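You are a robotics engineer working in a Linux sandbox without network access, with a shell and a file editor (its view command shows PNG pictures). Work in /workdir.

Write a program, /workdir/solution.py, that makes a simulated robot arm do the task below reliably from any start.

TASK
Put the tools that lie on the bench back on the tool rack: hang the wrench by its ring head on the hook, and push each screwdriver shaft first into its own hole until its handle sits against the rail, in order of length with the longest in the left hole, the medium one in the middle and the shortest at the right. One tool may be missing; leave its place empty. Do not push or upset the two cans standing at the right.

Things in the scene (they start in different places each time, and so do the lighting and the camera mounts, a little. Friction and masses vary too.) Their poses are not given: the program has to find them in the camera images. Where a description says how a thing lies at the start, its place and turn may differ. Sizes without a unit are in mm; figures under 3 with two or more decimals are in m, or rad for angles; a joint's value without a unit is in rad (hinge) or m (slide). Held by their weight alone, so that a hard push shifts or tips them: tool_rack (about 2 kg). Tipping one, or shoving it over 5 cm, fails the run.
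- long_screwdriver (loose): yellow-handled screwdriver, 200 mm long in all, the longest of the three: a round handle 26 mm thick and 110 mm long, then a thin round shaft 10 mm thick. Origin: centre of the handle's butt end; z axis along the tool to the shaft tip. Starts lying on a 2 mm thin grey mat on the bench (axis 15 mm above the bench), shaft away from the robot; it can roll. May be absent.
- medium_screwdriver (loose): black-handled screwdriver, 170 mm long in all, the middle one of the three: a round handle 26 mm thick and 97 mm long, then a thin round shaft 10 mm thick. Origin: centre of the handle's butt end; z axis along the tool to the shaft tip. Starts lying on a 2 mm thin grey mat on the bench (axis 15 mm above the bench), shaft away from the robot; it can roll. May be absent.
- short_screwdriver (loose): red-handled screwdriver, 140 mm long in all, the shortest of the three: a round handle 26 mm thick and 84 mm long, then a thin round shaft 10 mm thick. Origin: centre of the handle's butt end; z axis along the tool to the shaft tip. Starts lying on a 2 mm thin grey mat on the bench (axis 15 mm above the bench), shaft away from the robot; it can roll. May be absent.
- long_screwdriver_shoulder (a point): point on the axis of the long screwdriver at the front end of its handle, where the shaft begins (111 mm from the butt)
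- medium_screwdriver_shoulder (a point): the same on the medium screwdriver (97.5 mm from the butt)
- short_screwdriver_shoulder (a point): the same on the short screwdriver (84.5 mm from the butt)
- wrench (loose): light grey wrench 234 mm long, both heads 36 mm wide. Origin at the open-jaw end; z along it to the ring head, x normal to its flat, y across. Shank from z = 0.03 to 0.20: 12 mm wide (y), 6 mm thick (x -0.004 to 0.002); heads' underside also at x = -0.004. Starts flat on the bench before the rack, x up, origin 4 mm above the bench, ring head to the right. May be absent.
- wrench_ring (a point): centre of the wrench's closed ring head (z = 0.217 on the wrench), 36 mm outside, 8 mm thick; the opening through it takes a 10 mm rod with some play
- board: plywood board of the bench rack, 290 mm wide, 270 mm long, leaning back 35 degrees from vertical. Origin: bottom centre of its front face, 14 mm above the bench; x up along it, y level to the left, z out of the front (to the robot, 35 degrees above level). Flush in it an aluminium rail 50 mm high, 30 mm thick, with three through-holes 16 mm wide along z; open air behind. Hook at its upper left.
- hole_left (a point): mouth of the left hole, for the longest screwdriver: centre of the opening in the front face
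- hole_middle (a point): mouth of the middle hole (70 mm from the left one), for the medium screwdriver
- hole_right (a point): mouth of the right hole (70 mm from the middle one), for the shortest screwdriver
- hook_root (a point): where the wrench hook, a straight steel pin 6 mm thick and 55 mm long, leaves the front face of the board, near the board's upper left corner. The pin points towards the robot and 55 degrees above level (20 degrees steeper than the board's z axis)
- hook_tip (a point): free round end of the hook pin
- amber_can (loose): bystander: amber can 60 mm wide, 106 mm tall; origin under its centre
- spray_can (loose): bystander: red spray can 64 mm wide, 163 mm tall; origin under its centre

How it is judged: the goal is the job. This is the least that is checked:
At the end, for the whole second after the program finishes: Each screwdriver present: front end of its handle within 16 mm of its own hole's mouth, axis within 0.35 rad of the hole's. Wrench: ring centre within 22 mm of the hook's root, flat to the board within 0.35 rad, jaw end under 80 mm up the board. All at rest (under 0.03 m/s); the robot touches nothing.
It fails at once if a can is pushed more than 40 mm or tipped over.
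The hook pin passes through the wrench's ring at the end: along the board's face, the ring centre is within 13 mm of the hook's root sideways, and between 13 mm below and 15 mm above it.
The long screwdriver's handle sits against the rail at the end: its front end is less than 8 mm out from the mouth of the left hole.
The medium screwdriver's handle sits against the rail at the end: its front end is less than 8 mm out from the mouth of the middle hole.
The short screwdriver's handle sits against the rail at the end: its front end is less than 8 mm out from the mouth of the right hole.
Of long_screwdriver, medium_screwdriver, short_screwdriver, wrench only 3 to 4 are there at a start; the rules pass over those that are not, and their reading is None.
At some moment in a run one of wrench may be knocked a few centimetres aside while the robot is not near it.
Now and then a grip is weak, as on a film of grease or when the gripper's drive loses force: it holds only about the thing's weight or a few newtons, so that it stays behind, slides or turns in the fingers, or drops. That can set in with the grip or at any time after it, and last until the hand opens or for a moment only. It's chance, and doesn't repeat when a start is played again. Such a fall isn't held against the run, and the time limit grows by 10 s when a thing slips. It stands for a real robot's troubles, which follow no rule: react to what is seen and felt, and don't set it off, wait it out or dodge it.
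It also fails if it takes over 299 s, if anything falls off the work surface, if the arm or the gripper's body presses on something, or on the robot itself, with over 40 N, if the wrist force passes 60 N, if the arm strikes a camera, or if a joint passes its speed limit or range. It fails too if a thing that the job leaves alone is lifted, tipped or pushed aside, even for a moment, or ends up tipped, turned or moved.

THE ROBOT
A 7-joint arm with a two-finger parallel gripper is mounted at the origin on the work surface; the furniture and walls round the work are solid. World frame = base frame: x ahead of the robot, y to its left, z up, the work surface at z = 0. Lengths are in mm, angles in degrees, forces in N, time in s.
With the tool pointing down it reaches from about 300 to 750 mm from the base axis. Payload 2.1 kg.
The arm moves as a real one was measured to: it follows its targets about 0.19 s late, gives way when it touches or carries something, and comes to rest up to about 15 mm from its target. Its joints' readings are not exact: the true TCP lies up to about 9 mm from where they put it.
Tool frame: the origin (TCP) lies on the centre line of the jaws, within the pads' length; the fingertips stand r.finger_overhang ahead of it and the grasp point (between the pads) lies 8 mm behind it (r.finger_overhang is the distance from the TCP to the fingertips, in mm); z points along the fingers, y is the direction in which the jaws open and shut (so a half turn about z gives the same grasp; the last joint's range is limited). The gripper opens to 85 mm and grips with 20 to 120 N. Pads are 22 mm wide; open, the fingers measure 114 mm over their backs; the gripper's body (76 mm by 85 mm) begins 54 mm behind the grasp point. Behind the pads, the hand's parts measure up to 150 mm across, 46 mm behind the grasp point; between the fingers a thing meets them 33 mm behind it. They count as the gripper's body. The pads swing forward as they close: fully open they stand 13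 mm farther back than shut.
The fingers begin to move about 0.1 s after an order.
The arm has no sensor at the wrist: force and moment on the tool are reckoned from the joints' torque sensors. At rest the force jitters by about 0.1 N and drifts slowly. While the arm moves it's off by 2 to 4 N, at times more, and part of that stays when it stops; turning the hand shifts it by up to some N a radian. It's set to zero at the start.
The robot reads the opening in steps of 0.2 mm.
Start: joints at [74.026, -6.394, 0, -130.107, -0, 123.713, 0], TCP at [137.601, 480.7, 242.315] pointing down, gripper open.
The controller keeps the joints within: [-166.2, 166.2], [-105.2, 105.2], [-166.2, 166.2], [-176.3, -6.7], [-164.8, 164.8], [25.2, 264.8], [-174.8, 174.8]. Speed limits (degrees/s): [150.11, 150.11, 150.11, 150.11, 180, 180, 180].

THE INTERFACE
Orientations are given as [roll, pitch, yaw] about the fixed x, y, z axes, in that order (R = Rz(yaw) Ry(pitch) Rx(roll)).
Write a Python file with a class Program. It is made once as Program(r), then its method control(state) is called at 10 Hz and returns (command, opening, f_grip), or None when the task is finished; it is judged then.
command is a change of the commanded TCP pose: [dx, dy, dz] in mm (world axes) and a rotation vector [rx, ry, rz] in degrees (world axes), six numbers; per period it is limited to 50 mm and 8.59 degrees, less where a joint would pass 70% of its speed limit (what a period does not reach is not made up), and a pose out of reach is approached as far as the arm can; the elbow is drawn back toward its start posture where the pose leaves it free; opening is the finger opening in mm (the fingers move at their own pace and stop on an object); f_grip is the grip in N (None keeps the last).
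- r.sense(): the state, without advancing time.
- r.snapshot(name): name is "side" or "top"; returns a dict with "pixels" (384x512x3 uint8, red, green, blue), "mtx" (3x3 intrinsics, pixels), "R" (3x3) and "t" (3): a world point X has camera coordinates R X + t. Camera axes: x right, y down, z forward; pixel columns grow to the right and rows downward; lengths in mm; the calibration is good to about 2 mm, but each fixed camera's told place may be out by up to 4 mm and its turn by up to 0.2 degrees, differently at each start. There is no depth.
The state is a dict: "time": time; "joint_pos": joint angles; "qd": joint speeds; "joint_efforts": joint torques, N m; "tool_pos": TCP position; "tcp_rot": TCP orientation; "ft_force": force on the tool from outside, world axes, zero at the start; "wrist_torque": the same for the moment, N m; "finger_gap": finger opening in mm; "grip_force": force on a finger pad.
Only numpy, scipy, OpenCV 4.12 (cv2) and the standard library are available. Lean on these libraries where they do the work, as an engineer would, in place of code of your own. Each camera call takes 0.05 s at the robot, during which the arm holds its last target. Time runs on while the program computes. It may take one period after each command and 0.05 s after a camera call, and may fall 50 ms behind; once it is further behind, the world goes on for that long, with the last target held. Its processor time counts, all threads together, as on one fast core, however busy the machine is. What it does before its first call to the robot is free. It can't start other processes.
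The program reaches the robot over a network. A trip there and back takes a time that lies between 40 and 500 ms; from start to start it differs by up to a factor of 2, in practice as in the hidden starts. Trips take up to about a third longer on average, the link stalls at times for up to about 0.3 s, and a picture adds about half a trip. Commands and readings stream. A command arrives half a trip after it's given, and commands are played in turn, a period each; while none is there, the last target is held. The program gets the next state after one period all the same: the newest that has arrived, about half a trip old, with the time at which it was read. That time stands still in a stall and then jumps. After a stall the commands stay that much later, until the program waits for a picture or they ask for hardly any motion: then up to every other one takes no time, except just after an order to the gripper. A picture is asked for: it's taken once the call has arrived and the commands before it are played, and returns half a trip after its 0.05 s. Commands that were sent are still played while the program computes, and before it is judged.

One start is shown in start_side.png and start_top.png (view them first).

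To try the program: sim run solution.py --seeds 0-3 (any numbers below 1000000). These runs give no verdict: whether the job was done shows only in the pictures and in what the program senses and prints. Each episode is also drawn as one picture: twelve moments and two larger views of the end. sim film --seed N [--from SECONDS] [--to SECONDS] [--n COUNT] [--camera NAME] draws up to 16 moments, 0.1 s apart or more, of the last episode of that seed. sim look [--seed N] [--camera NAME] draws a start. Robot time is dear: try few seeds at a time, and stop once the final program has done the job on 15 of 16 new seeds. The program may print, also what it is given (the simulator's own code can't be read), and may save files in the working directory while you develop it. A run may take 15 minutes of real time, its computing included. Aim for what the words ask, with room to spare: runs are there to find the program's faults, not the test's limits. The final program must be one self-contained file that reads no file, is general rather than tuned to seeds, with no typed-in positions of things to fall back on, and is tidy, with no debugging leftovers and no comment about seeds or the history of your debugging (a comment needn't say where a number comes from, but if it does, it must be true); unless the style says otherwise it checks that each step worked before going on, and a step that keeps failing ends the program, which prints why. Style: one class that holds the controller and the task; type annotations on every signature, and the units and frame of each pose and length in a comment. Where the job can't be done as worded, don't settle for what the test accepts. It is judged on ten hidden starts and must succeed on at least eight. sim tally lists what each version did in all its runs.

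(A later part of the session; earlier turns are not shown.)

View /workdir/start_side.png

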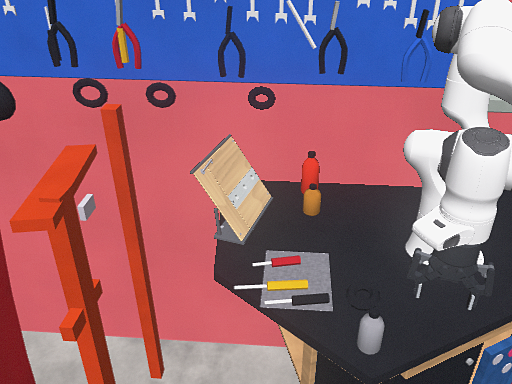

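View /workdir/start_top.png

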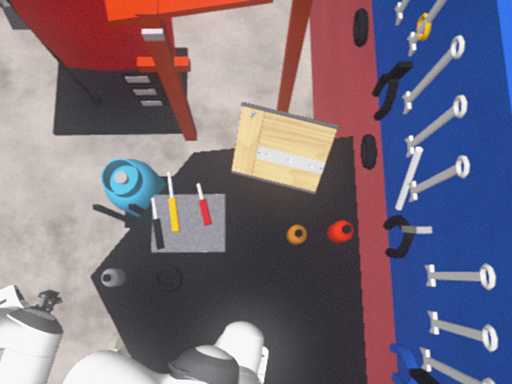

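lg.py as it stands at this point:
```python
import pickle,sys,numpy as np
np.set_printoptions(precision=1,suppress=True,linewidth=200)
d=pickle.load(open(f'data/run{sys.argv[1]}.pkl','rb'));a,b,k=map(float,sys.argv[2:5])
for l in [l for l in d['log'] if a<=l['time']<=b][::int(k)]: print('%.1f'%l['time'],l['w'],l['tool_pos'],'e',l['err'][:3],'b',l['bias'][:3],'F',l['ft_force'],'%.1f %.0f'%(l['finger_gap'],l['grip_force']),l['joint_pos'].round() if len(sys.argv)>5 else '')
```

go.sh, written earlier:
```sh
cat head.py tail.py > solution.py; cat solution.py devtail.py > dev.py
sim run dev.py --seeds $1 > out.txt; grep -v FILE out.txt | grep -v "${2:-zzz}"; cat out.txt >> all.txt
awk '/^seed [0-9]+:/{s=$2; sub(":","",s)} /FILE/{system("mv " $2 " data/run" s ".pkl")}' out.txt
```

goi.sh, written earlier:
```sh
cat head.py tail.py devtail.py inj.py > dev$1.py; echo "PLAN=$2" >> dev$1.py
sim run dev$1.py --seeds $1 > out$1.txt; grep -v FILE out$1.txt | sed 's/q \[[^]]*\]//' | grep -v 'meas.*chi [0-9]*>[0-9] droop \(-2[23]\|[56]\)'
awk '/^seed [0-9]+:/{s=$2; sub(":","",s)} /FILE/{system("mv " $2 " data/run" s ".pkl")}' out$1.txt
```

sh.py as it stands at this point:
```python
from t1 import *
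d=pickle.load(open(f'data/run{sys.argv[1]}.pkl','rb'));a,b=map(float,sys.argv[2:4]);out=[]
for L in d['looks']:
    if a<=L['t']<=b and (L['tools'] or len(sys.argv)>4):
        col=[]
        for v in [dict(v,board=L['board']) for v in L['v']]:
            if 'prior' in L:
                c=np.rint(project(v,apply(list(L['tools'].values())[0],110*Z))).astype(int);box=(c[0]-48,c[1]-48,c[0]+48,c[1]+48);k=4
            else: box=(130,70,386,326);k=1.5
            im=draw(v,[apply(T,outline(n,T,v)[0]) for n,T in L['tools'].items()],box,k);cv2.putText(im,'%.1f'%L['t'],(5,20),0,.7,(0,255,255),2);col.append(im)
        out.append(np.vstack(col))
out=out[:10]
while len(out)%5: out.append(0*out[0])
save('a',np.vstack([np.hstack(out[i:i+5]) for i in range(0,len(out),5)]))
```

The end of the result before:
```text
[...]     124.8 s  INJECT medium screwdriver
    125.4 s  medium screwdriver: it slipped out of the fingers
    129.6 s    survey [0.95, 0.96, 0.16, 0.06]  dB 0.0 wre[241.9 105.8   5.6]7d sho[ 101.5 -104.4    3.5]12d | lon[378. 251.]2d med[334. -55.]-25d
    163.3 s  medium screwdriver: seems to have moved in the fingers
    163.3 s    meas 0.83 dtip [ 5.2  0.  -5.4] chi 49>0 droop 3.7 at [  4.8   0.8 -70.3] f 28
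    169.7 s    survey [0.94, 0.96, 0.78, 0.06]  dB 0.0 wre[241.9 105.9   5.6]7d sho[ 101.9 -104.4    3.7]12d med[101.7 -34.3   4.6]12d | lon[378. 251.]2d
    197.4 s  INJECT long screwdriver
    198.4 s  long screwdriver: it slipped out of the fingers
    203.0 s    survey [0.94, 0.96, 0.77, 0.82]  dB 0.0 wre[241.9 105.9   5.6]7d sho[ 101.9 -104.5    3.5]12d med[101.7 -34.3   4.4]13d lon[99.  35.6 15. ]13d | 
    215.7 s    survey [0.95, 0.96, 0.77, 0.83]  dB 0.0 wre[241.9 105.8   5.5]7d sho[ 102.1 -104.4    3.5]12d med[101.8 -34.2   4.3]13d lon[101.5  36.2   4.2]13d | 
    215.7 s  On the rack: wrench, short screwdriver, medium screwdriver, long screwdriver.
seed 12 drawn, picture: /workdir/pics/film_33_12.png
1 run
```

```bash
cd /workdir; sed -i "s/if a<=L\['t'\]<=b and (L\['tools'\] or len(sys.argv)>4):/if (any(abs(L['t']-float(x))<.3 for x in sys.argv[4:]) if len(sys.argv)>4 else a<=L['t']<=b and L['tools']):/" sh.py; python3 sh.py 11 0 0 47.2 133.2 146.8 152.2 180.5 180.9 184.1 188.2 200.1 228.1; grep -n "1[78][0-9].[0-9] s" out11.txt; python3 lg.py 11 11.3 13 1; python3 lg.py 11 143 147 3; python3 lg.py 11 180 185 3
```

View /workdir/pics/a.png

```text
46:    180.5 s    meas 0.85 dtip [ 3.8 -2.6  0.1] chi 170>1 droop 6.8 at [-3.8 92.3 74.1] f 68
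47:    184.1 s  long screwdriver: seems to have moved in the fingers
48:    184.1 s    meas 0.87 dtip [-4.7  1.1  0.7] chi 167>7 droop 7.5 at [-60.3  74.7  45.2] f 68
49:    188.2 s    meas 0.92 dtip [ 0.6  0.2 -0.4] chi 19>6 droop 7.8 at [-4.9 -2.  32.5] f 68
11.4 pick/wait [ 449.9 -123.3   11.7] e [-3.3  1.2  0.1] b [ 2.7 -1.4  0. ] F [0.5 0.1 0.2] 8.5 69 
11.5 pick/wait [ 449.7 -122.5   11.5] e [-3.1  0.4  0.2] b [ 2.7 -1.4  0. ] F [ 0.5 -0.2 -0.1] 11.4 13 
11.6 pick/wait [ 449.7 -121.7   11.5] e [-3.  -0.4  0.2] b [ 2.7 -1.4  0. ] F [ 0.4 -0.1 -0.1] 11.4 12 
11.7 pick/move [ 449.7 -121.2   11.5] e [-3.2 -0.9  1.3] b [ 2.7 -1.4  0. ] F [ 0.7  0.2 -0.1] 11.4 12 
11.8 pick/move [ 449.7 -121.1   11.5] e [-3.1 -1.   1.4] b [ 2.6 -1.3  0. ] F [0.6 0.2 0.1] 11.4 12 
11.9 pick/move [ 449.7 -121.1   11.5] e [-3.1 -1.1  1.4] b [ 2.4 -1.2  0. ] F [ 0.7 -0.  -0.2] 11.4 11 
12.0 pick/move [ 449.7 -121.    11.6] e [-3.1 -1.2  1.5] b [ 2.2 -1.1  0. ] F [ 0.9  0.2 -0.1] 11.4 11 
12.1 pick/move [ 449.6 -121.1   11.6] e [-3.1 -1.1  2.5] b [ 2. -1.  0.] F [0.8 0.3 0.1] 11.4 11 
12.2 pick/move [ 449.4 -121.4   11.6] e [-3.2 -0.6  5.2] b [ 1.8 -0.9  0. ] F [ 0.5  0.2 -0.2] 11.4 11 
12.3 pick/move [ 449.6 -122.3   12.6] e [-3.4  0.4  8.2] b [ 1.6 -0.8  0. ] F [ 0.6  0.5 -1. ] 11.4 11 
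12.4 recover/lay_down/wait [ 451.3 -124.    16.4] e [-5.1  2.1  9.1] b [ 1.6 -0.8  0. ] F [ 0.5  0.7 -0.3] 11.4 8 
12.5 recover/release/wait [ 453.2 -125.4   21.3] e [-6.5  3.3  9.9] b [ 1.6 -0.8  0. ] F [-0.6  1.4 -0. ] 1.4 0 
12.6 recover/release/wait [ 454.9 -125.7   28.5] e [-8.3  3.6  8.8] b [ 1.6 -0.8  0. ] F [ 1.   1.1 -0. ] 0.0 0 
12.7 recover/release/wait [ 455.5 -125.6   33.6] e [-8.9  3.5  9.6] b [ 1.6 -0.8  0. ] F [ 0.4  0.3 -1. ] 0.0 0 
12.8 recover/release/wait [ 455.1 -125.4   36.4] e [-8.5  3.3  6.8] b [ 1.6 -0.8  0. ] F [0.7 0.9 0.5] 0.0 0 
12.9 recover/release/wait [ 454.3 -125.4   36.8] e [-7.6  3.3  6.4] b [ 1.6 -0.8  0. ] F [0.5 1.5 0.3] 0.6 0 
13.0 recover/release/wait [ 453.2 -125.3   36.3] e [-6.6  3.2  6.9] b [ 1.6 -0.8  0. ] F [ 0.7  1.5 -0.4] 17.0 0 
143.1 pick/move [377.8 251.9  13.2] e [-3.4 -1.3 -0. ] b [1.7 1.6 0. ] F [-1.3  0.9  1. ] 23.8 69 
143.4 pick/move [378.  252.1  13.6] e [-3.6 -1.6  3.3] b [1.3 1.2 0. ] F [-1.8  0.4 -0.5] 23.8 69 
143.5 pick/move [379.1 252.9  15.8] e [-4.6 -2.3 16.3] b [1.  0.9 0. ] F [-1.8  0.  -0.5] 23.8 69 
144.0 insert/show/move [381.8 253.1  34.2] e [-7.4 -1.8 14.7] b [0.9 0.9 0. ] F [-1.1  0.4 -0.9] 23.8 69 
144.3 insert/show/move [382.9 252.2  45.9] e [-8.4 -0.9 11.3] b [0.6 0.5 0. ] F [-1.6 -0.6 -1.1] 23.8 69 
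144.6 insert/show/move [382.  251.   52.8] e [ -0.5 -19.1  10.1] b [0.2 0.2 0. ] F [-2.3  0.7 -0.4] 23.8 69 
144.9 insert/show/move [391.8 228.6  58.4] e [  6.4 -40.3  18.7] b [0.1 0.1 0. ] F [-2.5  1.7  0.4] 23.8 69 
145.2 insert/show/move [413.1 182.2  73.3] e [  6.  -46.8  21.4] b [0. 0. 0.] F [-2.4  1.  -0.3] 23.8 69 
145.5 insert/show/move [435.4 128.7  91.4] e [  4.6 -44.7  20.1] b [0. 0. 0.] F [-1.4  1.2 -0.2] 23.8 69 
145.8 insert/show/move [451.4  79.1 106.6] e [  5.8 -34.1  18.1] b [0. 0. 0.] F [-0.6  2.5  0.3] 23.8 69 
146.1 insert/show/measure_held/come_to_rest [464.2  45.7 117.9] e [  2.4 -16.1  12.2] b [0. 0. 0.] F [-1.6  1.1 -0.4] 23.8 69 
146.4 insert/show/measure_held/come_to_rest [468.4  34.3 120.9] e [-0.5 -2.4  8.8] b [0. 0. 0.] F [-2.2  1.4 -0.6] 23.8 69 
146.7 insert/show/measure_held/come_to_rest [468.2  35.5 120.9] e [-0.3 -3.5  8.7] b [0. 0. 0.] F [-2.5  1.7 -1.3] 23.8 69 
180.1 insert/show/measure_held/come_to_rest [474.   34.4 124.6] e [-6.3 -3.2  4.7] b [ 0.3 -0.   0. ] F [-1.7  1.2 -0.8] 23.8 68 
180.4 insert/show/measure_held/come_to_rest [472.1  35.  123.2] e [-4.2 -3.3  6.5] b [ 0.3 -0.   0. ] F [-2.1  2.3  0.1] 23.8 68 
181.1 insert/show/move [471.7  34.6 123. ] e [-4.1 -3.7  5.7] b [ 0.2 -0.   0. ] F [-1.2  2.2  0.2] 23.8 68 
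181.4 insert/show/move [460.2  33.1 122.7] e [ 7.8 -1.9  9.4] b [ 0.2 -0.   0. ] F [-1.5  1.5 -0.8] 23.8 68 
181.7 insert/show/move [458.7  31.  129.6] e [10.2 -0.8  1.3] b [ 0.2 -0.   0. ] F [-1.2  2.3 -0.2] 23.8 68 
182.0 insert/show/move [459.3  29.9 128.3] e [10.5 -0.7  1.6] b [ 0.1 -0.   0. ] F [-0.9  1.6  0.2] 23.8 68 
182.3 insert/show/measure_held/come_to_rest [461.3  31.  125.3] e [ 9.3 -0.9  1.7] b [ 0.1 -0.   0. ] F [-0.7  1.9 -0. ] 23.8 68 
182.6 insert/show/measure_held/come_to_rest [466.9  34.5 116.4] e [ 3.5 -4.1  8.8] b [ 0.1 -0.   0. ] F [ 0.2  2.1 -0.3] 23.8 68 
182.9 insert/show/measure_held/come_to_rest [469.3  32.1 118.4] e [ 1.  -1.7  6.7] b [ 0.1 -0.   0. ] F [-0.1  3.6 -0.6] 23.8 68 
183.2 insert/show/measure_held/come_to_rest [469.7  31.5 119. ] e [ 0.4 -1.3  5.8] b [ 0.1 -0.   0. ] F [-0.5  3.1 -0.1] 23.8 68 
183.5 insert/show/measure_held/come_to_rest [470.   30.8 119.5] e [-0.1 -0.7  5.1] b [ 0.1 -0.   0. ] F [-0.4  2.9 -0.5] 23.8 68 
183.8 insert/show/measure_held/come_to_rest [470.3  30.1 120. ] e [-0.5 -0.1  4.4] b [ 0.1 -0.   0. ] F [-0.5  3.  -0.5] 23.8 68 
184.1 insert/show/measure_held/come_to_rest [470.5  29.5 120.5] e [-0.9  0.4  3.8] b [ 0.1 -0.   0. ] F [-0.7  2.8 -0.3] 23.8 68 
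184.8 insert/move [470.8  28.8 121. ] e [-1.2  1.3  2.3] b [ 0.1 -0.   0. ] F [-0.5  2.8 -0.4] 23.8 68
```

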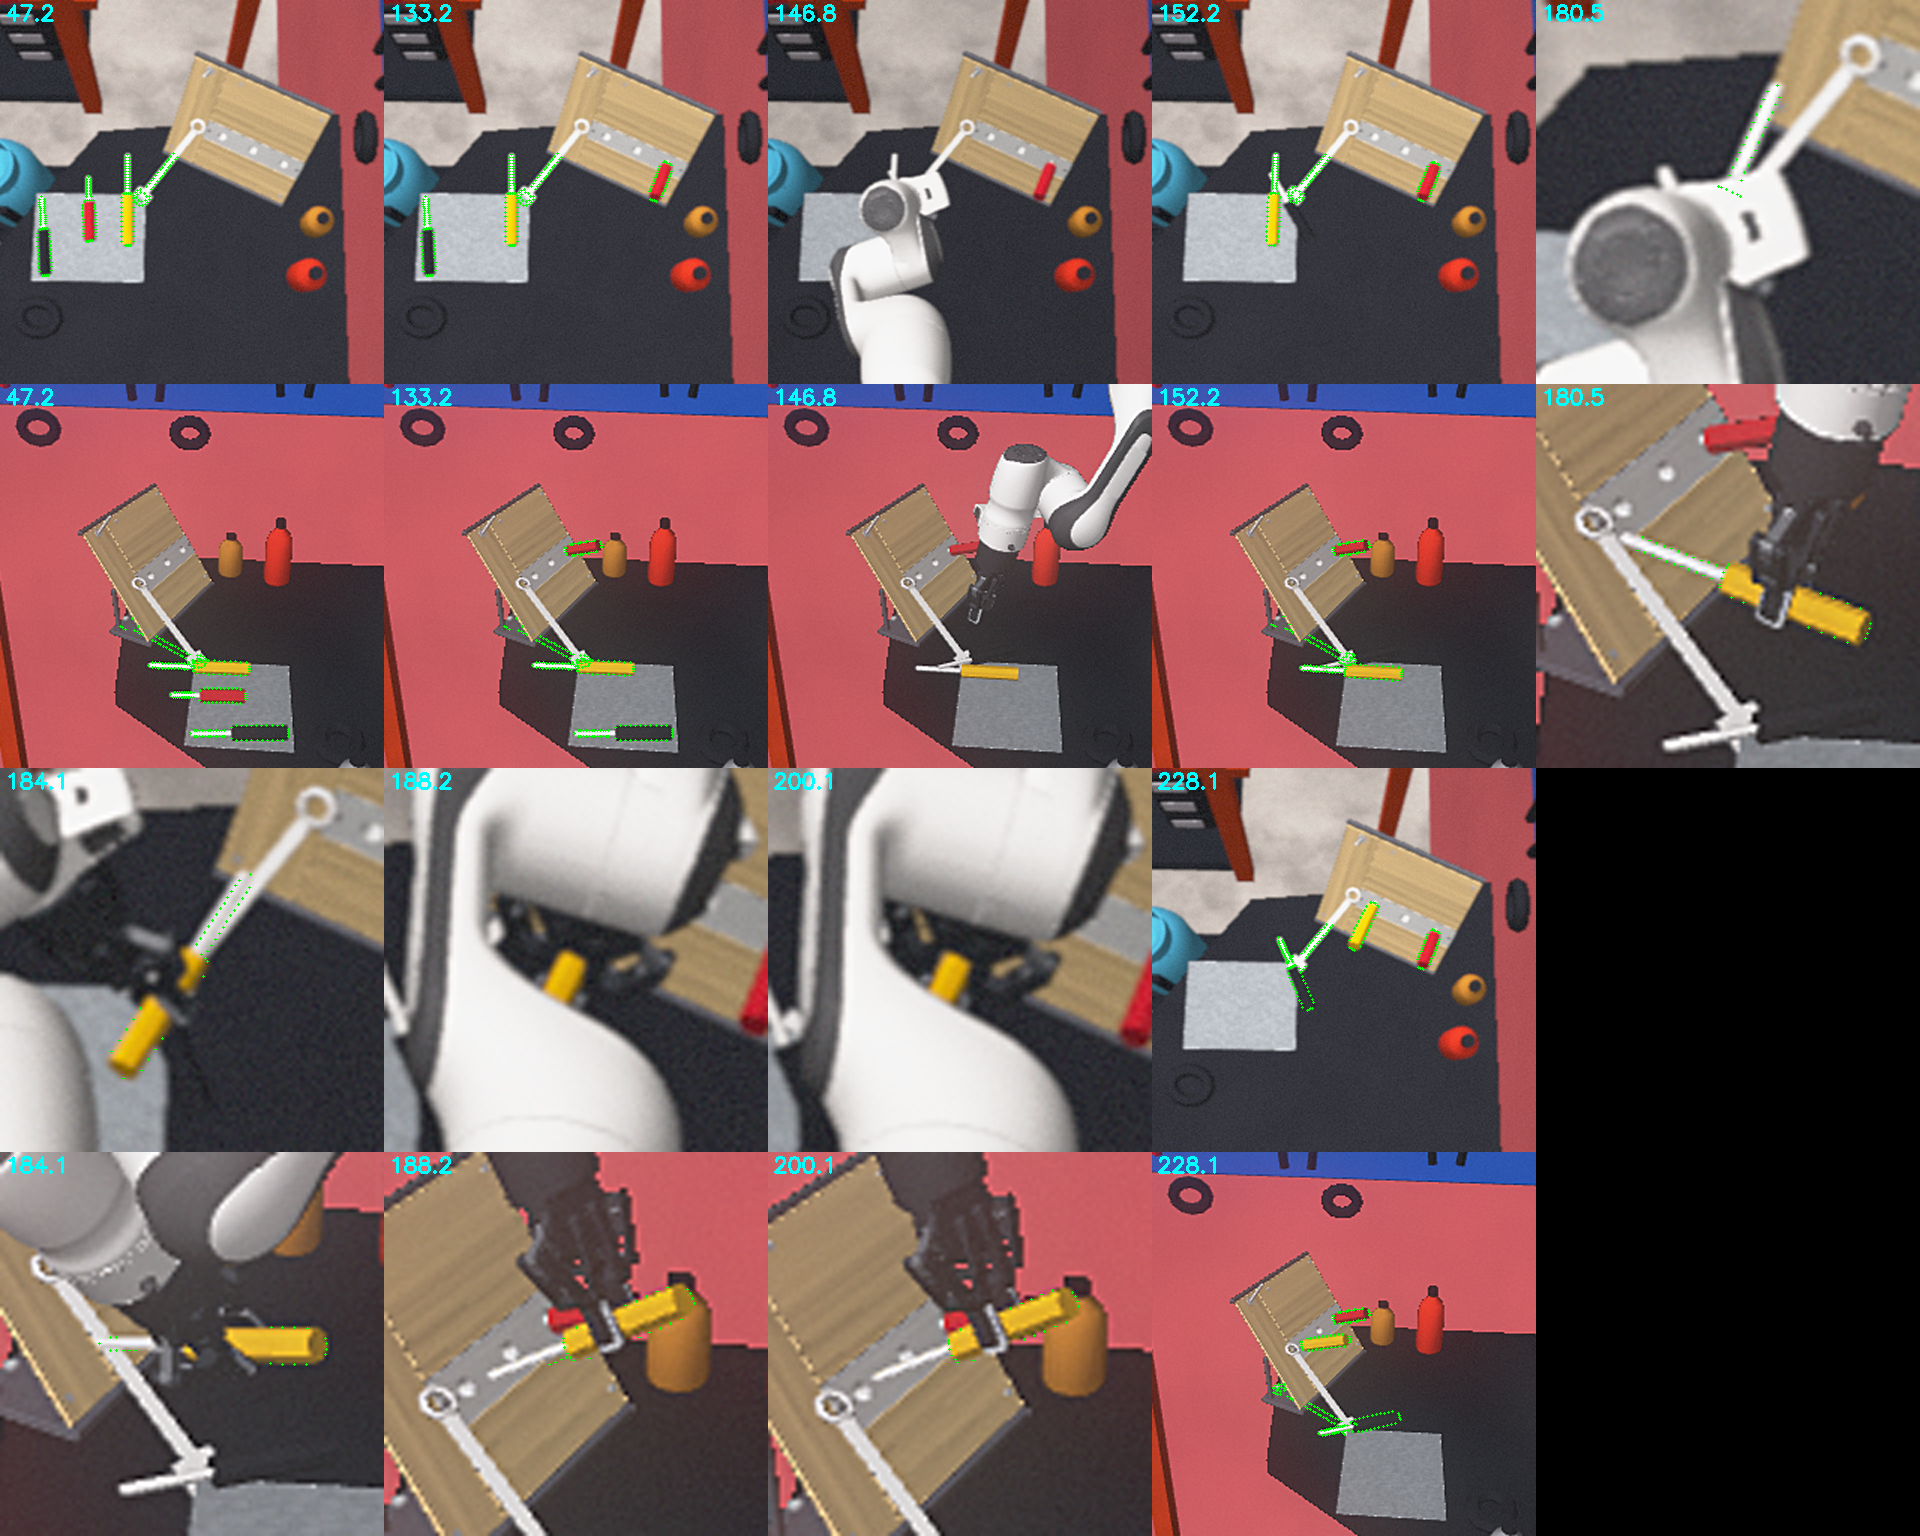

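```bash
cd /workdir && cat head.py
```

```bash
cd /workdir && wc tail.py && sed -n 1,420p tail.py
```

```bash
cd /workdir && sed -n 421,900p tail.py; cat go.sh goi.sh
```

```text
"""Hang the wrench on the rack's hook and push the screwdrivers into their holes.

Lengths are in mm, angles in degrees, forces in N. A pose is a 4x4 matrix. Frames:
  world  the robot's base: x ahead, y left, z up, the bench at z = 0
  hand   origin at the TCP, z along the fingers, y along the jaws' travel
  board  origin at the bottom centre of its face, x up along it, y left, z out of it
  tool   origin at the butt or jaw end, z to the tip or ring, x up as it lay on the bench
"""
from collections import deque
from collections.abc import Generator, Iterable, Sequence
from itertools import accumulate, product
from typing import Any

import cv2
import numpy as np
from numpy.typing import ArrayLike
from scipy.linalg import block_diag
from scipy.optimize import least_squares
from scipy.spatial.transform import Rotation

Array = np.ndarray
View = dict[str, Any]  # a snapshot, the arm as balls, the board's world pose, and make_view's maps
Command = tuple[Array, float, float]  # pose step (world, mm and degrees), opening (mm), grip (N)
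Steps = Generator[Command, None, Any]  # an action: yields one command per control period

# Colour maps made of each picture.
WHITE, YELLOW, RED, BLACK, WOOD = range(5)

# Tools, in the order of work; mm in the tool frame. "lead" is the z of the tip or of the
# ring's centre, "hold" the z at which it is gripped, "width" its thickness there.
WRENCH = "wrench"
TOOLS = {
    WRENCH: {"colour": WHITE, "lead": 217.0, "hold": 112.0, "width": 12.0},
    "short screwdriver": {"colour": RED, "lead": 140.0, "hold": 36.0, "width": 26.0, "shoulder": 84.5},
    "medium screwdriver": {"colour": BLACK, "lead": 170.0, "hold": 49.0, "width": 26.0, "shoulder": 97.5},
    "long screwdriver": {"colour": YELLOW, "lead": 200.0, "hold": 61.0, "width": 26.0, "shoulder": 111.0},
}
HANDLE_RADIUS, SHAFT_RADIUS = 13.0, 5.0  # mm
RING_OUTER, RING_INNER = 17.5, 10.5  # radii, mm

# The rack's build; mm in the board frame. What the task does not state was measured in
# rectified pictures of the rack. Where the rack stands is found anew in every run.
BOARD_LEAN = 35.0  # degrees back from vertical
BOARD_FOOT = 12.0  # world z of the plywood's lower edge as it shows, mm
WOOD_LENGTH, WOOD_HALF_WIDTH = 263.0, 143.0  # the plywood that shows
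WOOD_BEVEL = 2.0  # its side edges show this far behind the face
RAIL_LOW, RAIL_HIGH, RAIL_END = 79.5, 131.5, 72.0  # x of its long edges, y of its left end
HOLE_RADIUS = 8.0
HOLES = {
    "long screwdriver": np.array([105.8, 35.0, 0.0]),
    "medium screwdriver": np.array([105.8, -35.0, 0.0]),
    "short screwdriver": np.array([105.8, -105.0, 0.0]),
}
HOOK_ROOT = np.array([245.0, 105.0, 0.0])
HOOK_AXIS = np.array([np.sin(np.radians(20)), 0.0, np.cos(np.radians(20))])
HOOK_LENGTH = 55.0

# Cans: OpenCV hue of the paint, height in mm.
CANS = ((2, 163.0), (17, 106.0))
CAN_RADIUS = 32.0  # mm

WALL = -355.0  # world y (mm) beyond which things hang on the workshop's right wall

# The part of the bench that is searched, as a grid of world points (mm).
CELL = 3.0
BENCH_X, BENCH_Y = np.meshgrid(np.arange(200, 740, CELL), np.arange(-400, 440, CELL), indexing="ij")

PERIOD = 0.1  # s
LAG = 4  # periods from a command to the reading that shows it carried out
JOINT_STEP = 7.0  # most that a joint is asked to turn in a period, degrees
GRIP = 70.0  # N
BENCH_TOUCH = 5.0  # change of force that counts as contact with the bench, N
RACK_TOUCH = 2.0  # the same for the rack, which starts to slide at about 4 N
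COLLISION = 22.0  # force that stops any motion, N
FINGER = 14.5  # thickness of a finger, mm
SEEN = 0.4  # likeness from which a tool counts as seen
TRIES = 6  # per tool
# Tilted much farther forward than this (degrees), the hand lines up with the forearm: a singularity.
HANG_TILT = 20.0
# Roll of the hand about each screwdriver at its hole (degrees), which keeps the wrist off the wall.
ROLLS = {"long screwdriver": 0.0, "medium screwdriver": -9.0, "short screwdriver": -18.0}

# Standard deviations of what the cameras' sight of a held tool is used to estimate.
ARM_SPREAD = [0.25] * 4 + [0.5] * 3 + [2.5, 2.5, 1.5]  # joint offsets (degrees), the cameras' world offset (mm)
GRASP_SPREAD = np.array([4, 0.3, 5, 0.3, 3, 1.5])  # a new grasp, in the tool frame (mm, degrees)
SLIP_SPREAD = np.array([6, 0, 10, 0, 8, 0])  # a slip between the pads, likewise

X, Y, Z = np.eye(3)


# ---------------------------------------------------------------- geometry

def pose(position: ArrayLike = (0, 0, 0), turn: ArrayLike = (0, 0, 0)) -> Array:
    """Pose(s) from a position (mm) and a rotation vector (degrees), both in the parent frame."""
    rotation = Rotation.from_rotvec(np.array(turn, float), degrees=True).as_matrix()
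    result = np.zeros(rotation.shape[:-2] + (4, 4))
    result[..., :3, :3], result[..., :3, 3], result[..., 3, 3] = rotation, position, 1
    return result


def apply(frame: Array, points: ArrayLike) -> Array:
    """Points given in `frame`, in its parent frame (mm)."""
    return np.asarray(points) @ frame[:3, :3].T + frame[:3, 3]


def unit(vectors: Array) -> Array:
    """The vectors scaled to length one."""
    return vectors / np.maximum(np.linalg.norm(vectors, axis=-1, keepdims=True), 1e-9)


def difference(goal: Array, start: Array) -> Array:
    """Shift (mm) and rotation vector (degrees) from one pose to another, in their parent's axes."""
    turn = Rotation.from_matrix(goal[:3, :3] @ start[:3, :3].T).as_rotvec(degrees=True)
    return np.r_[goal[:3, 3] - start[:3, 3], turn]


def shifted(frame: Array, change: Array) -> Array:
    """`frame` shifted (mm) and turned (degrees) about its origin, in its parent's axes."""
    return pose(frame[:3, 3] + change[:3], change[3:]) @ pose(-frame[:3, 3]) @ frame


def nudged(frame: Array, pivot: Array, change: Array) -> Array:
    """`frame` shifted (mm) and turned (degrees) about `pivot` (mm), all in its own axes."""
    return frame @ pose(pivot + change[..., :3], change[..., 3:]) @ pose(-pivot)


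def heading(vector: Array) -> float:
    """Direction of a world vector about the vertical, degrees from x."""
    return float(np.degrees(np.arctan2(vector[1], vector[0])))


def wrapped(angle: float) -> float:
    """The angle within +-180 degrees."""
    return (angle + 180) % 360 - 180


def lying(position: ArrayLike, yaw: float) -> Array:
    """World pose of a level tool with its origin at `position` (world, mm), heading `yaw`."""
    return pose(position, yaw * Z) @ pose(turn=180 * unit(X + Z))


def hand_pose(position: ArrayLike, yaw: float, tilt: float = 0.0, roll: float = 0.0) -> Array:
    """World pose of the hand at `position` (world, mm): down, the fingers tilted towards `yaw`."""
    return pose(position, yaw * Z) @ pose(turn=-tilt * Y) @ pose(turn=(180 + roll) * X)


def hand_angles(hand: Array) -> Array:
    """Yaw, tilt and roll of a world pose of the hand; the yaw is one the last joint can reach."""
    roll, pitch, yaw = Rotation.from_matrix(hand[:3, :3]).as_euler("xyz", degrees=True)
    bearing = heading(hand[:3, 3])
    return np.array([bearing + wrapped(yaw - bearing), -pitch, wrapped(roll - 180)])


def board_pose(x: float, y: float, yaw: float) -> Array:
    """World pose of the board with its origin over (x, y) (world, mm)."""
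    return pose((x, y, BOARD_FOOT), yaw * Z) @ pose(turn=(BOARD_LEAN - 90) * Y)


def board_place(board: Array) -> Array:
    """The x, y (world, mm) and yaw of a world pose of the board."""
    return np.r_[board[:2, 3], heading(board[:3, 0])]


def link_frames(joints: Array) -> Array:
    """World poses of the arm's seven links, for joint angles in degrees."""
    # Modified Denavit-Hartenberg table: a (mm), d (mm), alpha (degrees).
    links = ((0, 333, 0), (0, 0, -90), (0, 316, 90), (82.5, 0, 90), (-82.5, 384, -90), (0, 0, 90), (88, 0, 90))
    steps = [pose(a * X, alpha * X) @ pose(d * Z, angle * Z) for (a, d, alpha), angle in zip(links, joints)]
    return np.array(list(accumulate(steps, np.matmul)))


def jacobian(joints: Array, point: Array) -> Array:
    """Motion of the hand at `point` (world, mm and degrees) per degree of each joint."""
    frames = link_frames(joints)
    return np.c_[np.radians(np.cross(frames[:, :3, 2], point - frames[:, :3, 3])), frames[:, :3, 2]].T


def hand_balls(hand: Array, opening: float) -> Array:
    """Balls that cover the gripper and the last link at a world pose: rows of centre (world) and radius, mm."""
    pad = 0.5 * (opening + FINGER)
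    fingers = ((-6, pad, -2, 0.5 * FINGER), (6, pad, -2, 0.5 * FINGER), (0, pad + 2, -24, 11),
               (0, 0.25 * opening + 34, -54, 20))
    balls = np.array([(x, side * y, z, radius) for side in (-1, 1) for x, y, z, radius in fingers]
                     + [(0, 0, -z, 44) for z in range(98, 310, 30)] + [(45, -45, -195, 38)])
    return np.c_[apply(hand, balls[:, :3]), balls[:, 3]]


def forearm_balls(joints: Array) -> Array:
    """Balls that cover the wrist and the forearm: rows of centre (world) and radius, mm."""
    balls = np.array([(0, 0, 0, 58), (0, 70, 0, 56), (0, 85, -55, 42), (0, 80, -100, 42), (0, 65, -150, 48),
                      (0, 25, -205, 62), (0, 0, -260, 62), (0, 0, -320, 65), (82, 0, -384, 100)])
    return np.c_[apply(link_frames(joints)[4], balls[:, :3]), balls[:, 3]]


# ---------------------------------------------------------------- pictures

def eye(view: View) -> Array:
    """The camera's centre (world, mm)."""
    return -view["R"].T @ view["t"]


def corrected(view: View, error: Array) -> View:
    """The view with its camera shifted (mm) and turned (degrees), in world axes."""
    rotation = view["R"] @ pose(turn=error[3:])[:3, :3]
    return {**view, "R": rotation, "t": -rotation @ (eye(view) + error[:3])}


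def project(view: View, points: Array) -> Array:
    """Pixels (column, row) of world points (mm)."""
    image = (points @ view["R"].T + view["t"]) @ view["mtx"].T
    return image[..., :2] / image[..., 2:]


def unproject(view: View, pixels: Array, height: float) -> Array:
    """World points (mm) at world z = `height` that are seen at `pixels`."""
    rays = np.c_[pixels, np.ones(len(pixels))] @ np.linalg.inv(view["mtx"]).T @ view["R"]
    return eye(view) + rays * (height - eye(view)[2]) / rays[:, 2:]


def sample(image: Array, pixels: Array) -> Array:
    """The image's values at a two-dimensional array of pixels."""
    return cv2.remap(image, pixels.astype(np.float32), None, cv2.INTER_LINEAR)


def ramp(values: Array, zero: float, one: float) -> Array:
    """A soft threshold that goes from 0 at `zero` to 1 at `one`."""
    return np.clip((values - zero) / (one - zero), 0, 1)


def make_view(shot: View, empty: Array | None) -> View:
    """Add two maps per colour to a snapshot; `empty` is the same scene without tools.

    "tone" falls where that colour ends, whether lit or shaded, and locates edges; "match" (0 to 1)
    tells whether a pixel may show a tool's part of that colour.
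    """
    pixels = shot["pixels"].astype(np.float32)
    red, green, blue = cv2.split(pixels)
    low, high = np.minimum(np.minimum(red, green), blue), np.maximum(np.maximum(red, green), blue)
    ridge = cv2.morphologyEx(low, cv2.MORPH_TOPHAT, np.ones((13, 13), np.uint8))
    white = ramp(low, 110, 170) * ramp(high - low, 70, 35) * ramp(ridge, 8, 30)
    warmth, hue = (red - blue) / (red + 20), (green - blue) / np.maximum(red - blue, 1)
    yellow = ramp(warmth, 0.38, 0.5) * ramp(hue, 0.35, 0.5)
    black = ramp(high, 125, 90) * ramp(high - low, 50, 25)
    if empty is None:
        match = cv2.merge([white, yellow, ramp(warmth, 0.42, 0.55) * ramp(hue, 0.3, 0.15), black])
    else:
        # The cameras set their own exposure, so the empty scene's levels are mapped to this picture's.
        before, now = empty[::3, ::3].ravel(), pixels[::3, ::3].ravel()
        groups = np.array_split(np.argsort(before), 16)
        expected = np.interp(empty, [0] + [np.median(before[g]) for g in groups] + [256],
                             [0] + [np.median(now[g]) for g in groups] + [256]).astype(np.float32)
        change = cv2.GaussianBlur(pixels - expected, (3, 3), 0)
        glare = cv2.medianBlur(np.clip(change + 12.5, 0, 24).astype(np.uint8), 31) - np.float32(12)
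        change = np.linalg.norm(change - glare, axis=2)
        # Among the pixels that have changed, colours that glare has washed out may count too.
        black = np.maximum(black, ramp(high / (expected.max(axis=2) + 1), 0.8, 0.65) * ramp(high - low, 65, 48))
        match = cv2.merge([white, yellow, ramp(warmth, 0.25, 0.4) * ramp(hue, 0.35, 0.2), black])
        match *= cv2.merge([ramp(change, 15, 40)] * 3 + [ramp(change, 4, 16)])
    # Metal is told by its lack of colour as well as by its brightness, so that its shaded side counts too.
    metal = 0.6 * np.minimum(low, 150) + 0.4 * low - 1.5 * (high - low)
    tone = cv2.merge([metal, 0.3 * green - blue, 0.3 * red - green, -high, green - blue])
    return {**shot, "tone": tone, "match": match}


def find_edges(view: View, points: Array, outward: Array, colours: Array,
               span: float) -> tuple[Array, Array, Array]:
    """Where each colour ends, within `span` pixels of outline points (world, mm).

    Returns the edges' pixels, their normals in the picture and weights from 0 to 1.
    """
    pixels = project(view, points)
    normals = unit(project(view, points + outward) - pixels)
    steps = np.arange(-span, span + 0.01, 0.25)
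    profiles = sample(view["tone"], pixels[:, None] + normals[:, None] * steps[:, None])
    profiles = profiles[np.arange(len(points)), :, colours]
    fall = profiles[:, :-4] - profiles[:, 4:]
    strength = fall.max(axis=1)
    peak = np.maximum(fall - 0.5 * strength[:, None], 0) + 1e-6
    offsets = peak @ steps[2:-2] / peak.sum(axis=1)
    return pixels + normals * offsets[:, None], normals, ramp(strength, 8, 35)


# ---------------------------------------------------------------- the rack and the cans

def guess_board(top: View) -> Array:
    """Rough x, y (world, mm) and yaw of the board, from the largest patch of plywood."""
    wood = cv2.inRange(cv2.cvtColor(top["pixels"], cv2.COLOR_RGB2HSV), (13, 45, 80), (34, 160, 255))
    wood = cv2.morphologyEx(wood, cv2.MORPH_OPEN, np.ones((3, 3), np.uint8))
    patches, _ = cv2.findContours(wood, cv2.RETR_EXTERNAL, cv2.CHAIN_APPROX_NONE)
    if not patches:
        raise RuntimeError("the rack is not in sight")
    corners = cv2.approxPolyN(cv2.convexHull(max(patches, key=cv2.contourArea)), 4).reshape(4, 2)
    corners = unproject(top, corners, BOARD_FOOT)
    foot = corners[np.argsort(corners[:, 0])[:2]]
    right, left = foot[np.argsort(foot[:, 1])]
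    return np.r_[foot.mean(axis=0)[:2], heading(left - right) - 90]


def fit_board(views: Sequence[View], place: Array, camera_play: float) -> tuple[Array, Array]:
    """Fit the board's x, y (world, mm) and yaw to the plywood's edges, starting at `place`.

    Also returns a correction for each camera (see `corrected`) that makes the cameras agree
    at the rack; `camera_play` scales how large these may be.
    """
    half, length = WOOD_HALF_WIDTH, WOOD_LENGTH
    edges = (  # ends (board x, y; mm), direction out of the wood, number of samples
        ((0, 10 - half), (0, half - 10), -X, 40), ((length, 10 - half), (length, 20), X, 40),
        ((10, half), (length - 10, half), Y, 40), ((10, -half), (RAIL_LOW - 8, -half), -Y, 15),
        ((RAIL_HIGH + 8, -half), (length - 10, -half), -Y, 25),
        ((RAIL_LOW, 10 - half), (RAIL_LOW, RAIL_END - 10), X, 40),
        ((RAIL_HIGH, 10 - half), (RAIL_HIGH, RAIL_END - 10), -X, 40),
        ((RAIL_LOW + 8, RAIL_END), (RAIL_HIGH - 8, RAIL_END), -Y, 10))
    points = np.vstack([np.linspace((*a, 0), (*b, 0), n) for a, b, _, n in edges])
    points[abs(points[:, 1]) == half, 2] = -WOOD_BEVEL
    normals = np.vstack([np.tile(out, (n, 1)) for _, _, out, n in edges])
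    spread = camera_play * np.tile([2.0] * 3 + [0.08] * 3, len(views))  # mm, degrees

    def cameras(guess: Array) -> list[View]:
        return [corrected(view, error) for view, error in zip(views, guess[3:].reshape(-1, 6))]

    def residuals(guess: Array, seen: list[tuple[Array, Array, Array]]) -> Array:
        world = apply(board_pose(*guess[:3]), points)
        misses = [((project(view, world) - pixels) * across).sum(axis=1) * weights
                  for view, (pixels, across, weights) in zip(cameras(guess), seen)]
        return np.r_[np.arctan(np.concatenate(misses)), guess[3:] / spread]

    fit = np.r_[place, np.zeros(6 * len(views))]
    for span in (7.0, 3.0, 2.5):
        board, found = board_pose(*fit[:3]), []
        for view in cameras(fit):
            outward = across_sight(normals, np.cross(normals, Z), points - apply(np.linalg.inv(board), eye(view)))
            found.append(find_edges(view, apply(board, points), outward @ board[:3, :3].T,
                                    np.full(len(points), WOOD), span))
        fit = least_squares(residuals, fit, args=(found,), max_nfev=15).x
    if np.mean([weights > 0.2 for _, _, weights in found]) < 0.5:
        raise RuntimeError("the rack's outline does not fit the pictures")
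    return fit[:3], fit[3:].reshape(-1, 6)


def find_cans(top: View) -> list[Array]:
    """The centre of each can's top (world, mm)."""
    hue, saturation, value = cv2.split(cv2.cvtColor(top["pixels"], cv2.COLOR_RGB2HSV).astype(np.int16))
    tops = []
    for paint, height in CANS:
        mask = (abs((hue - paint + 90) % 180 - 90) < 7) & (saturation > 155) & (value > 90)
        grid = np.dstack([BENCH_X, BENCH_Y, np.full_like(BENCH_X, 0.5 * height)])
        disc = cv2.getStructuringElement(cv2.MORPH_ELLIPSE, (int(2 * CAN_RADIUS / CELL),) * 2)
        cover = cv2.filter2D(sample(mask.astype(np.float32), project(top, grid)), -1, disc / disc.sum(),
                             borderType=cv2.BORDER_CONSTANT)
        cover = cv2.morphologyEx(cover, cv2.MORPH_TOPHAT, np.ones((61, 1), np.uint8)) * (BENCH_Y < 0)
        if cover.max() > 0.3:
            tops.append(grid[cover > 0.9 * cover.max()].mean(axis=0) + 0.5 * height * Z)
    return tops


# ---------------------------------------------------------------- the tools

def across_sight(normals: Array, tangents: Array, sight: Array) -> Array:
    """Directions square to an edge and to the line of sight, on the side of the edge's normal."""
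    across = unit(np.cross(tangents, sight))
    return across * np.sign((across * normals).sum(axis=1, keepdims=True))


def wrench_outline(sight: Array) -> tuple[Array, Array, Array]:
    """Points (mm), outward directions and colours of the outline seen along `sight`; tool frame."""
    rim = [((0, 6 * side, z), side * Y, 2) for side in (-1, 1) for z in np.linspace(42, 190, 20)]
    rim += [((0, 18 * side, z), side * Y, 4) for side in (-1, 1) for z in (10, 17, 24)]
    for angle in np.radians(np.arange(-135, 136, 22.5)):
        radial = np.sin(angle) * Y + np.cos(angle) * Z
        rim.append((TOOLS[WRENCH]["lead"] * Z + RING_OUTER * radial, radial, 4))
    for angle in np.radians(np.arange(0, 360, 45)):
        radial = np.sin(angle) * Y + np.cos(angle) * Z
        rim.append((TOOLS[WRENCH]["lead"] * Z + RING_INNER * radial, -radial, 4))
    points, normals, tops = (np.array(column, float) for column in zip(*rim))
    # A wall that faces the camera may be lit or dark, so the white is taken to end half-way down it.
    points[:, 0] = np.where(normals @ sight > 0, tops, 0.5 * (tops - 4))
    return points, across_sight(normals, np.cross(normals, X), sight), np.full(len(points), WHITE)


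def screwdriver_outline(name: str, sight: Array) -> tuple[Array, Array, Array]:
    """Points (mm), outward directions and colours of the outline seen along `sight`; tool frame."""
    tip, shoulder, colour = (TOOLS[name][key] for key in ("lead", "shoulder", "colour"))
    across = unit(np.cross(Z, sight))
    ahead = np.cross(sight, across)
    bulge = unit(ahead * (1, 1, 0))
    rim = [(tip * Z + SHAFT_RADIUS * bulge, ahead, WHITE)] * 2
    for out in (across, -across):
        rim += [(z * Z + HANDLE_RADIUS * out, out, colour) for z in np.linspace(8, shoulder - 8, 10)]
        rim += [(z * Z + SHAFT_RADIUS * out, out, WHITE) for z in np.linspace(shoulder + 12, tip - 7, 12)]
        rim += [(HANDLE_RADIUS * unit(k * out - bulge), -ahead, colour) for k in (0.15, 0.5)]
        rim += [(shoulder * Z + HANDLE_RADIUS * unit(k * out + bulge), ahead, colour)
                for k in ((0.2, 0.6, 1.0) if sight[2] > 0 else (1.0,))]
    points, outward, colours = (np.array(column) for column in zip(*rim))
    return points, outward, colours


def backdrop(view: View, points: Array) -> tuple[Array, Array]:
    """Whether world points (mm) are seen in line with the board, and with its rail."""
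    local, origin = (apply(np.linalg.inv(view["board"]), p) for p in (points, eye(view)))
    x, y, _ = np.moveaxis(origin + (local - origin) * origin[2] / (origin[2] - local[..., 2:]), -1, 0)
    board = (0 < x) & (x < WOOD_LENGTH) & (abs(y) < WOOD_HALF_WIDTH)
    return board, board & (RAIL_LOW - 4 < x) & (x < RAIL_HIGH + 4) & (y < RAIL_END + 4)


def outline(name: str, tool: Array, view: View) -> tuple[Array, Array, Array]:
    """The outline (tool frame, mm) of a tool at a world pose, less what the arm or the board hides."""
    camera = apply(np.linalg.inv(tool), eye(view))
    sight = unit(0.5 * TOOLS[name]["lead"] * Z - camera)
    points, outward, colours = wrench_outline(sight) if name == WRENCH else screwdriver_outline(name, sight)
    offsets = apply(np.linalg.inv(tool), view["arm"][:, :3]) - points[:, None]
    rays = unit(camera - points)[:, None]
    along = np.maximum((offsets * rays).sum(axis=2, keepdims=True), 0)
    free = (np.linalg.norm(offsets - along * rays, axis=2) > view["arm"][:, 3] + 7).all(axis=1)
    on_board, on_rail = backdrop(view, apply(tool, points))
    behind = apply(np.linalg.inv(view["board"]) @ tool, points)[:, 2] < -5
    free &= ~(on_board & behind) & ~(on_rail & (colours == WHITE))  # metal does not show against the rail
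    return points[free], outward[free], colours[free]


def likeness(name: str, views: Sequence[View], tool: Array, trials: Array) -> Array:
    """How well (up to 1) the pictures show a tool at each of the world poses `trials`, near `tool`."""
    total, count = np.zeros((len(trials), 4)), np.zeros(4)
    for view in views:
        points, outward, colours = outline(name, tool, view)
        if len(points):
            inside, outside = (
                sample(view["match"], project(view, (points + depth * outward) @ trials[:, :3, :3].mT
                                              + trials[:, None, :3, 3]))[:, np.arange(len(points)), colours]
                for depth in (-4.0, 6.0))  # mm from the outline
            total += (inside * (1 - outside)) @ np.eye(4)[colours]
            count += np.bincount(colours, minlength=4)
    body = total[:, TOOLS[name]["colour"]] / max(count[TOOLS[name]["colour"]], 12)
    if name == WRENCH:
        return body
    shaft = (total[:, WHITE] + 6 * body) / (count[WHITE] + 6)  # a hidden shaft counts as the handle does
    return np.sqrt((0.2 + 0.8 * shaft) * (0.02 + 0.98 * body))


def fit_tool(name: str, views: Sequence[View], tool: Array, pivot: Array,
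             spread: ArrayLike) -> tuple[Array, float, Array]:
    """Fit a tool's world pose to its edges, starting at `tool`.

    `spread` is the expected shift (mm) and turn (degrees) about `pivot` (mm), in the tool frame.
    Returns the pose, its likeness, and the edges' information matrix for those six numbers.
    """
    # Bright parts look larger than they are: that glow (pixels) is fitted too, per camera for metal and handle.
    scale = np.r_[spread, np.full(2 * len(views), 0.7)]

    def residuals(guess: Array, seen: list[tuple[View, Array, Array, Array, Array, Array]]) -> Array:
        trial, misses = nudged(tool, pivot, guess[:6]), []
        for view, points, glow, pixels, normals, weights in seen:
            miss = ((project(view, apply(trial, points)) - pixels) * normals).sum(axis=1) + guess[glow]
            misses.append(2 * np.arctan(miss) * weights)
        return np.concatenate(misses + [guess / scale])

    fit, best = np.zeros(len(scale)), tool
    for span in (3.0, 2.25, 2.25):
        found = []
        for index, view in enumerate(views):
            points, outward, colours = outline(name, best, view)
            if len(points):
                pixels, normals, weights = find_edges(view, apply(best, points), outward @ best[:3, :3].T,
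                                                      colours, span)
                inside = sample(view["match"], (pixels - 1.3 * normals)[None])[0, np.arange(len(points)), colours]
                found.append((view, points, 6 + 2 * index + (colours != WHITE), pixels, normals, weights * inside))
        result = least_squares(residuals, fit, args=(found,), x_scale=scale, max_nfev=8)
        fit = result.x
        best = nudged(tool, pivot, fit[:6])
    information = np.linalg.inv(np.linalg.inv(result.jac.T @ result.jac)[:6, :6]) - np.diag(scale[:6] ** -2)
    return best, float(likeness(name, views, best, best[None])[0]), information


def best_nearby(name: str, views: Sequence[View], tool: Array, pivot: Array, reach: ArrayLike) -> Array:
    """The likeliest world pose within `reach` (mm, degrees) of `tool`, about `pivot` (mm); tool frame."""
    axes = [np.linspace(-r, r, 2 * int(np.ceil(r / 3)) + 1) for r in reach]
    changes = np.array(list(product(*axes)))
    trials = nudged(tool, pivot, changes * (0, 0, 0, 1, 1, 1)) @ pose(changes[:, :3], 0 * changes[:, 3:])
    return trials[np.argmax(likeness(name, views, tool, trials) - 5e-4 * np.linalg.norm(changes, axis=1))]


def find_on_bench(name: str, views: Sequence[View]) -> tuple[Array, float]:
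    """The likeliest world pose of a tool that lies on the bench, and its likeness."""
    top, middle = views[0], 0.5 * TOOLS[name]["lead"] * Z
    grid = np.dstack([BENCH_X, BENCH_Y, np.full_like(BENCH_X, 4.0 if name == WRENCH else 14.5)])
    plan = sample(top["match"], project(top, grid)) * ~backdrop(top, grid)[0][..., None]
    plan = cv2.split(cv2.morphologyEx(plan, cv2.MORPH_TOPHAT, np.ones((15, 15), np.uint8)))
    points, outward, colours = wrench_outline(-X) if name == WRENCH else screwdriver_outline(name, -X)
    radius = int((middle[2] + 30) / CELL)  # of the template, cells
    peaks = []
    for yaw in range(0, 360, 6):
        turned, response = lying((0, 0, 0), yaw) @ pose(-middle), np.zeros(BENCH_X.shape)
        for colour in set(colours):
            template = np.zeros((2 * radius + 1,) * 2, np.float32)
            for depth, sign in ((-4.5, 1), (7.0, -0.7)):  # mm from the outline
                cells = np.rint(apply(turned, (points + depth * outward)[colours == colour]) / CELL).astype(int)
                np.add.at(template, (cells[:, 0] + radius, cells[:, 1] + radius), sign)
            response += cv2.filter2D(plan[colour], -1, template, borderType=cv2.BORDER_CONSTANT)
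        peaks.append((response.max(), yaw, pose(grid.reshape(-1, 3)[response.argmax()]) @ turned))
    best, best_score = np.eye(4), -1.0
    for _, _, rough in sorted(peaks, reverse=True)[:4]:
        start = best_nearby(name, views, rough, middle, (0, 3, 6, 3, 0, 0))
        tool, score, _ = fit_tool(name, views, start, middle, (1, 5, 5, 5, 0.3, 0.01))
        if score > best_score:
            best, best_score = tool, score
    return best, best_score


def tool_mask(name: str, tool: Array, view: View) -> Array:
    """The pixels that a tool at a world pose covers, with a margin."""
    mask = np.zeros(view["pixels"].shape[:2], np.uint8)
    for z in np.arange(0, TOOLS[name]["lead"] + 5, 5):
        thin = 45 < z < 195 if name == WRENCH else z > TOOLS[name]["shoulder"]
        cv2.circle(mask, np.rint(project(view, apply(tool, z * Z))).astype(int), 5 if thin else 8, 1, -1)
    return mask
```

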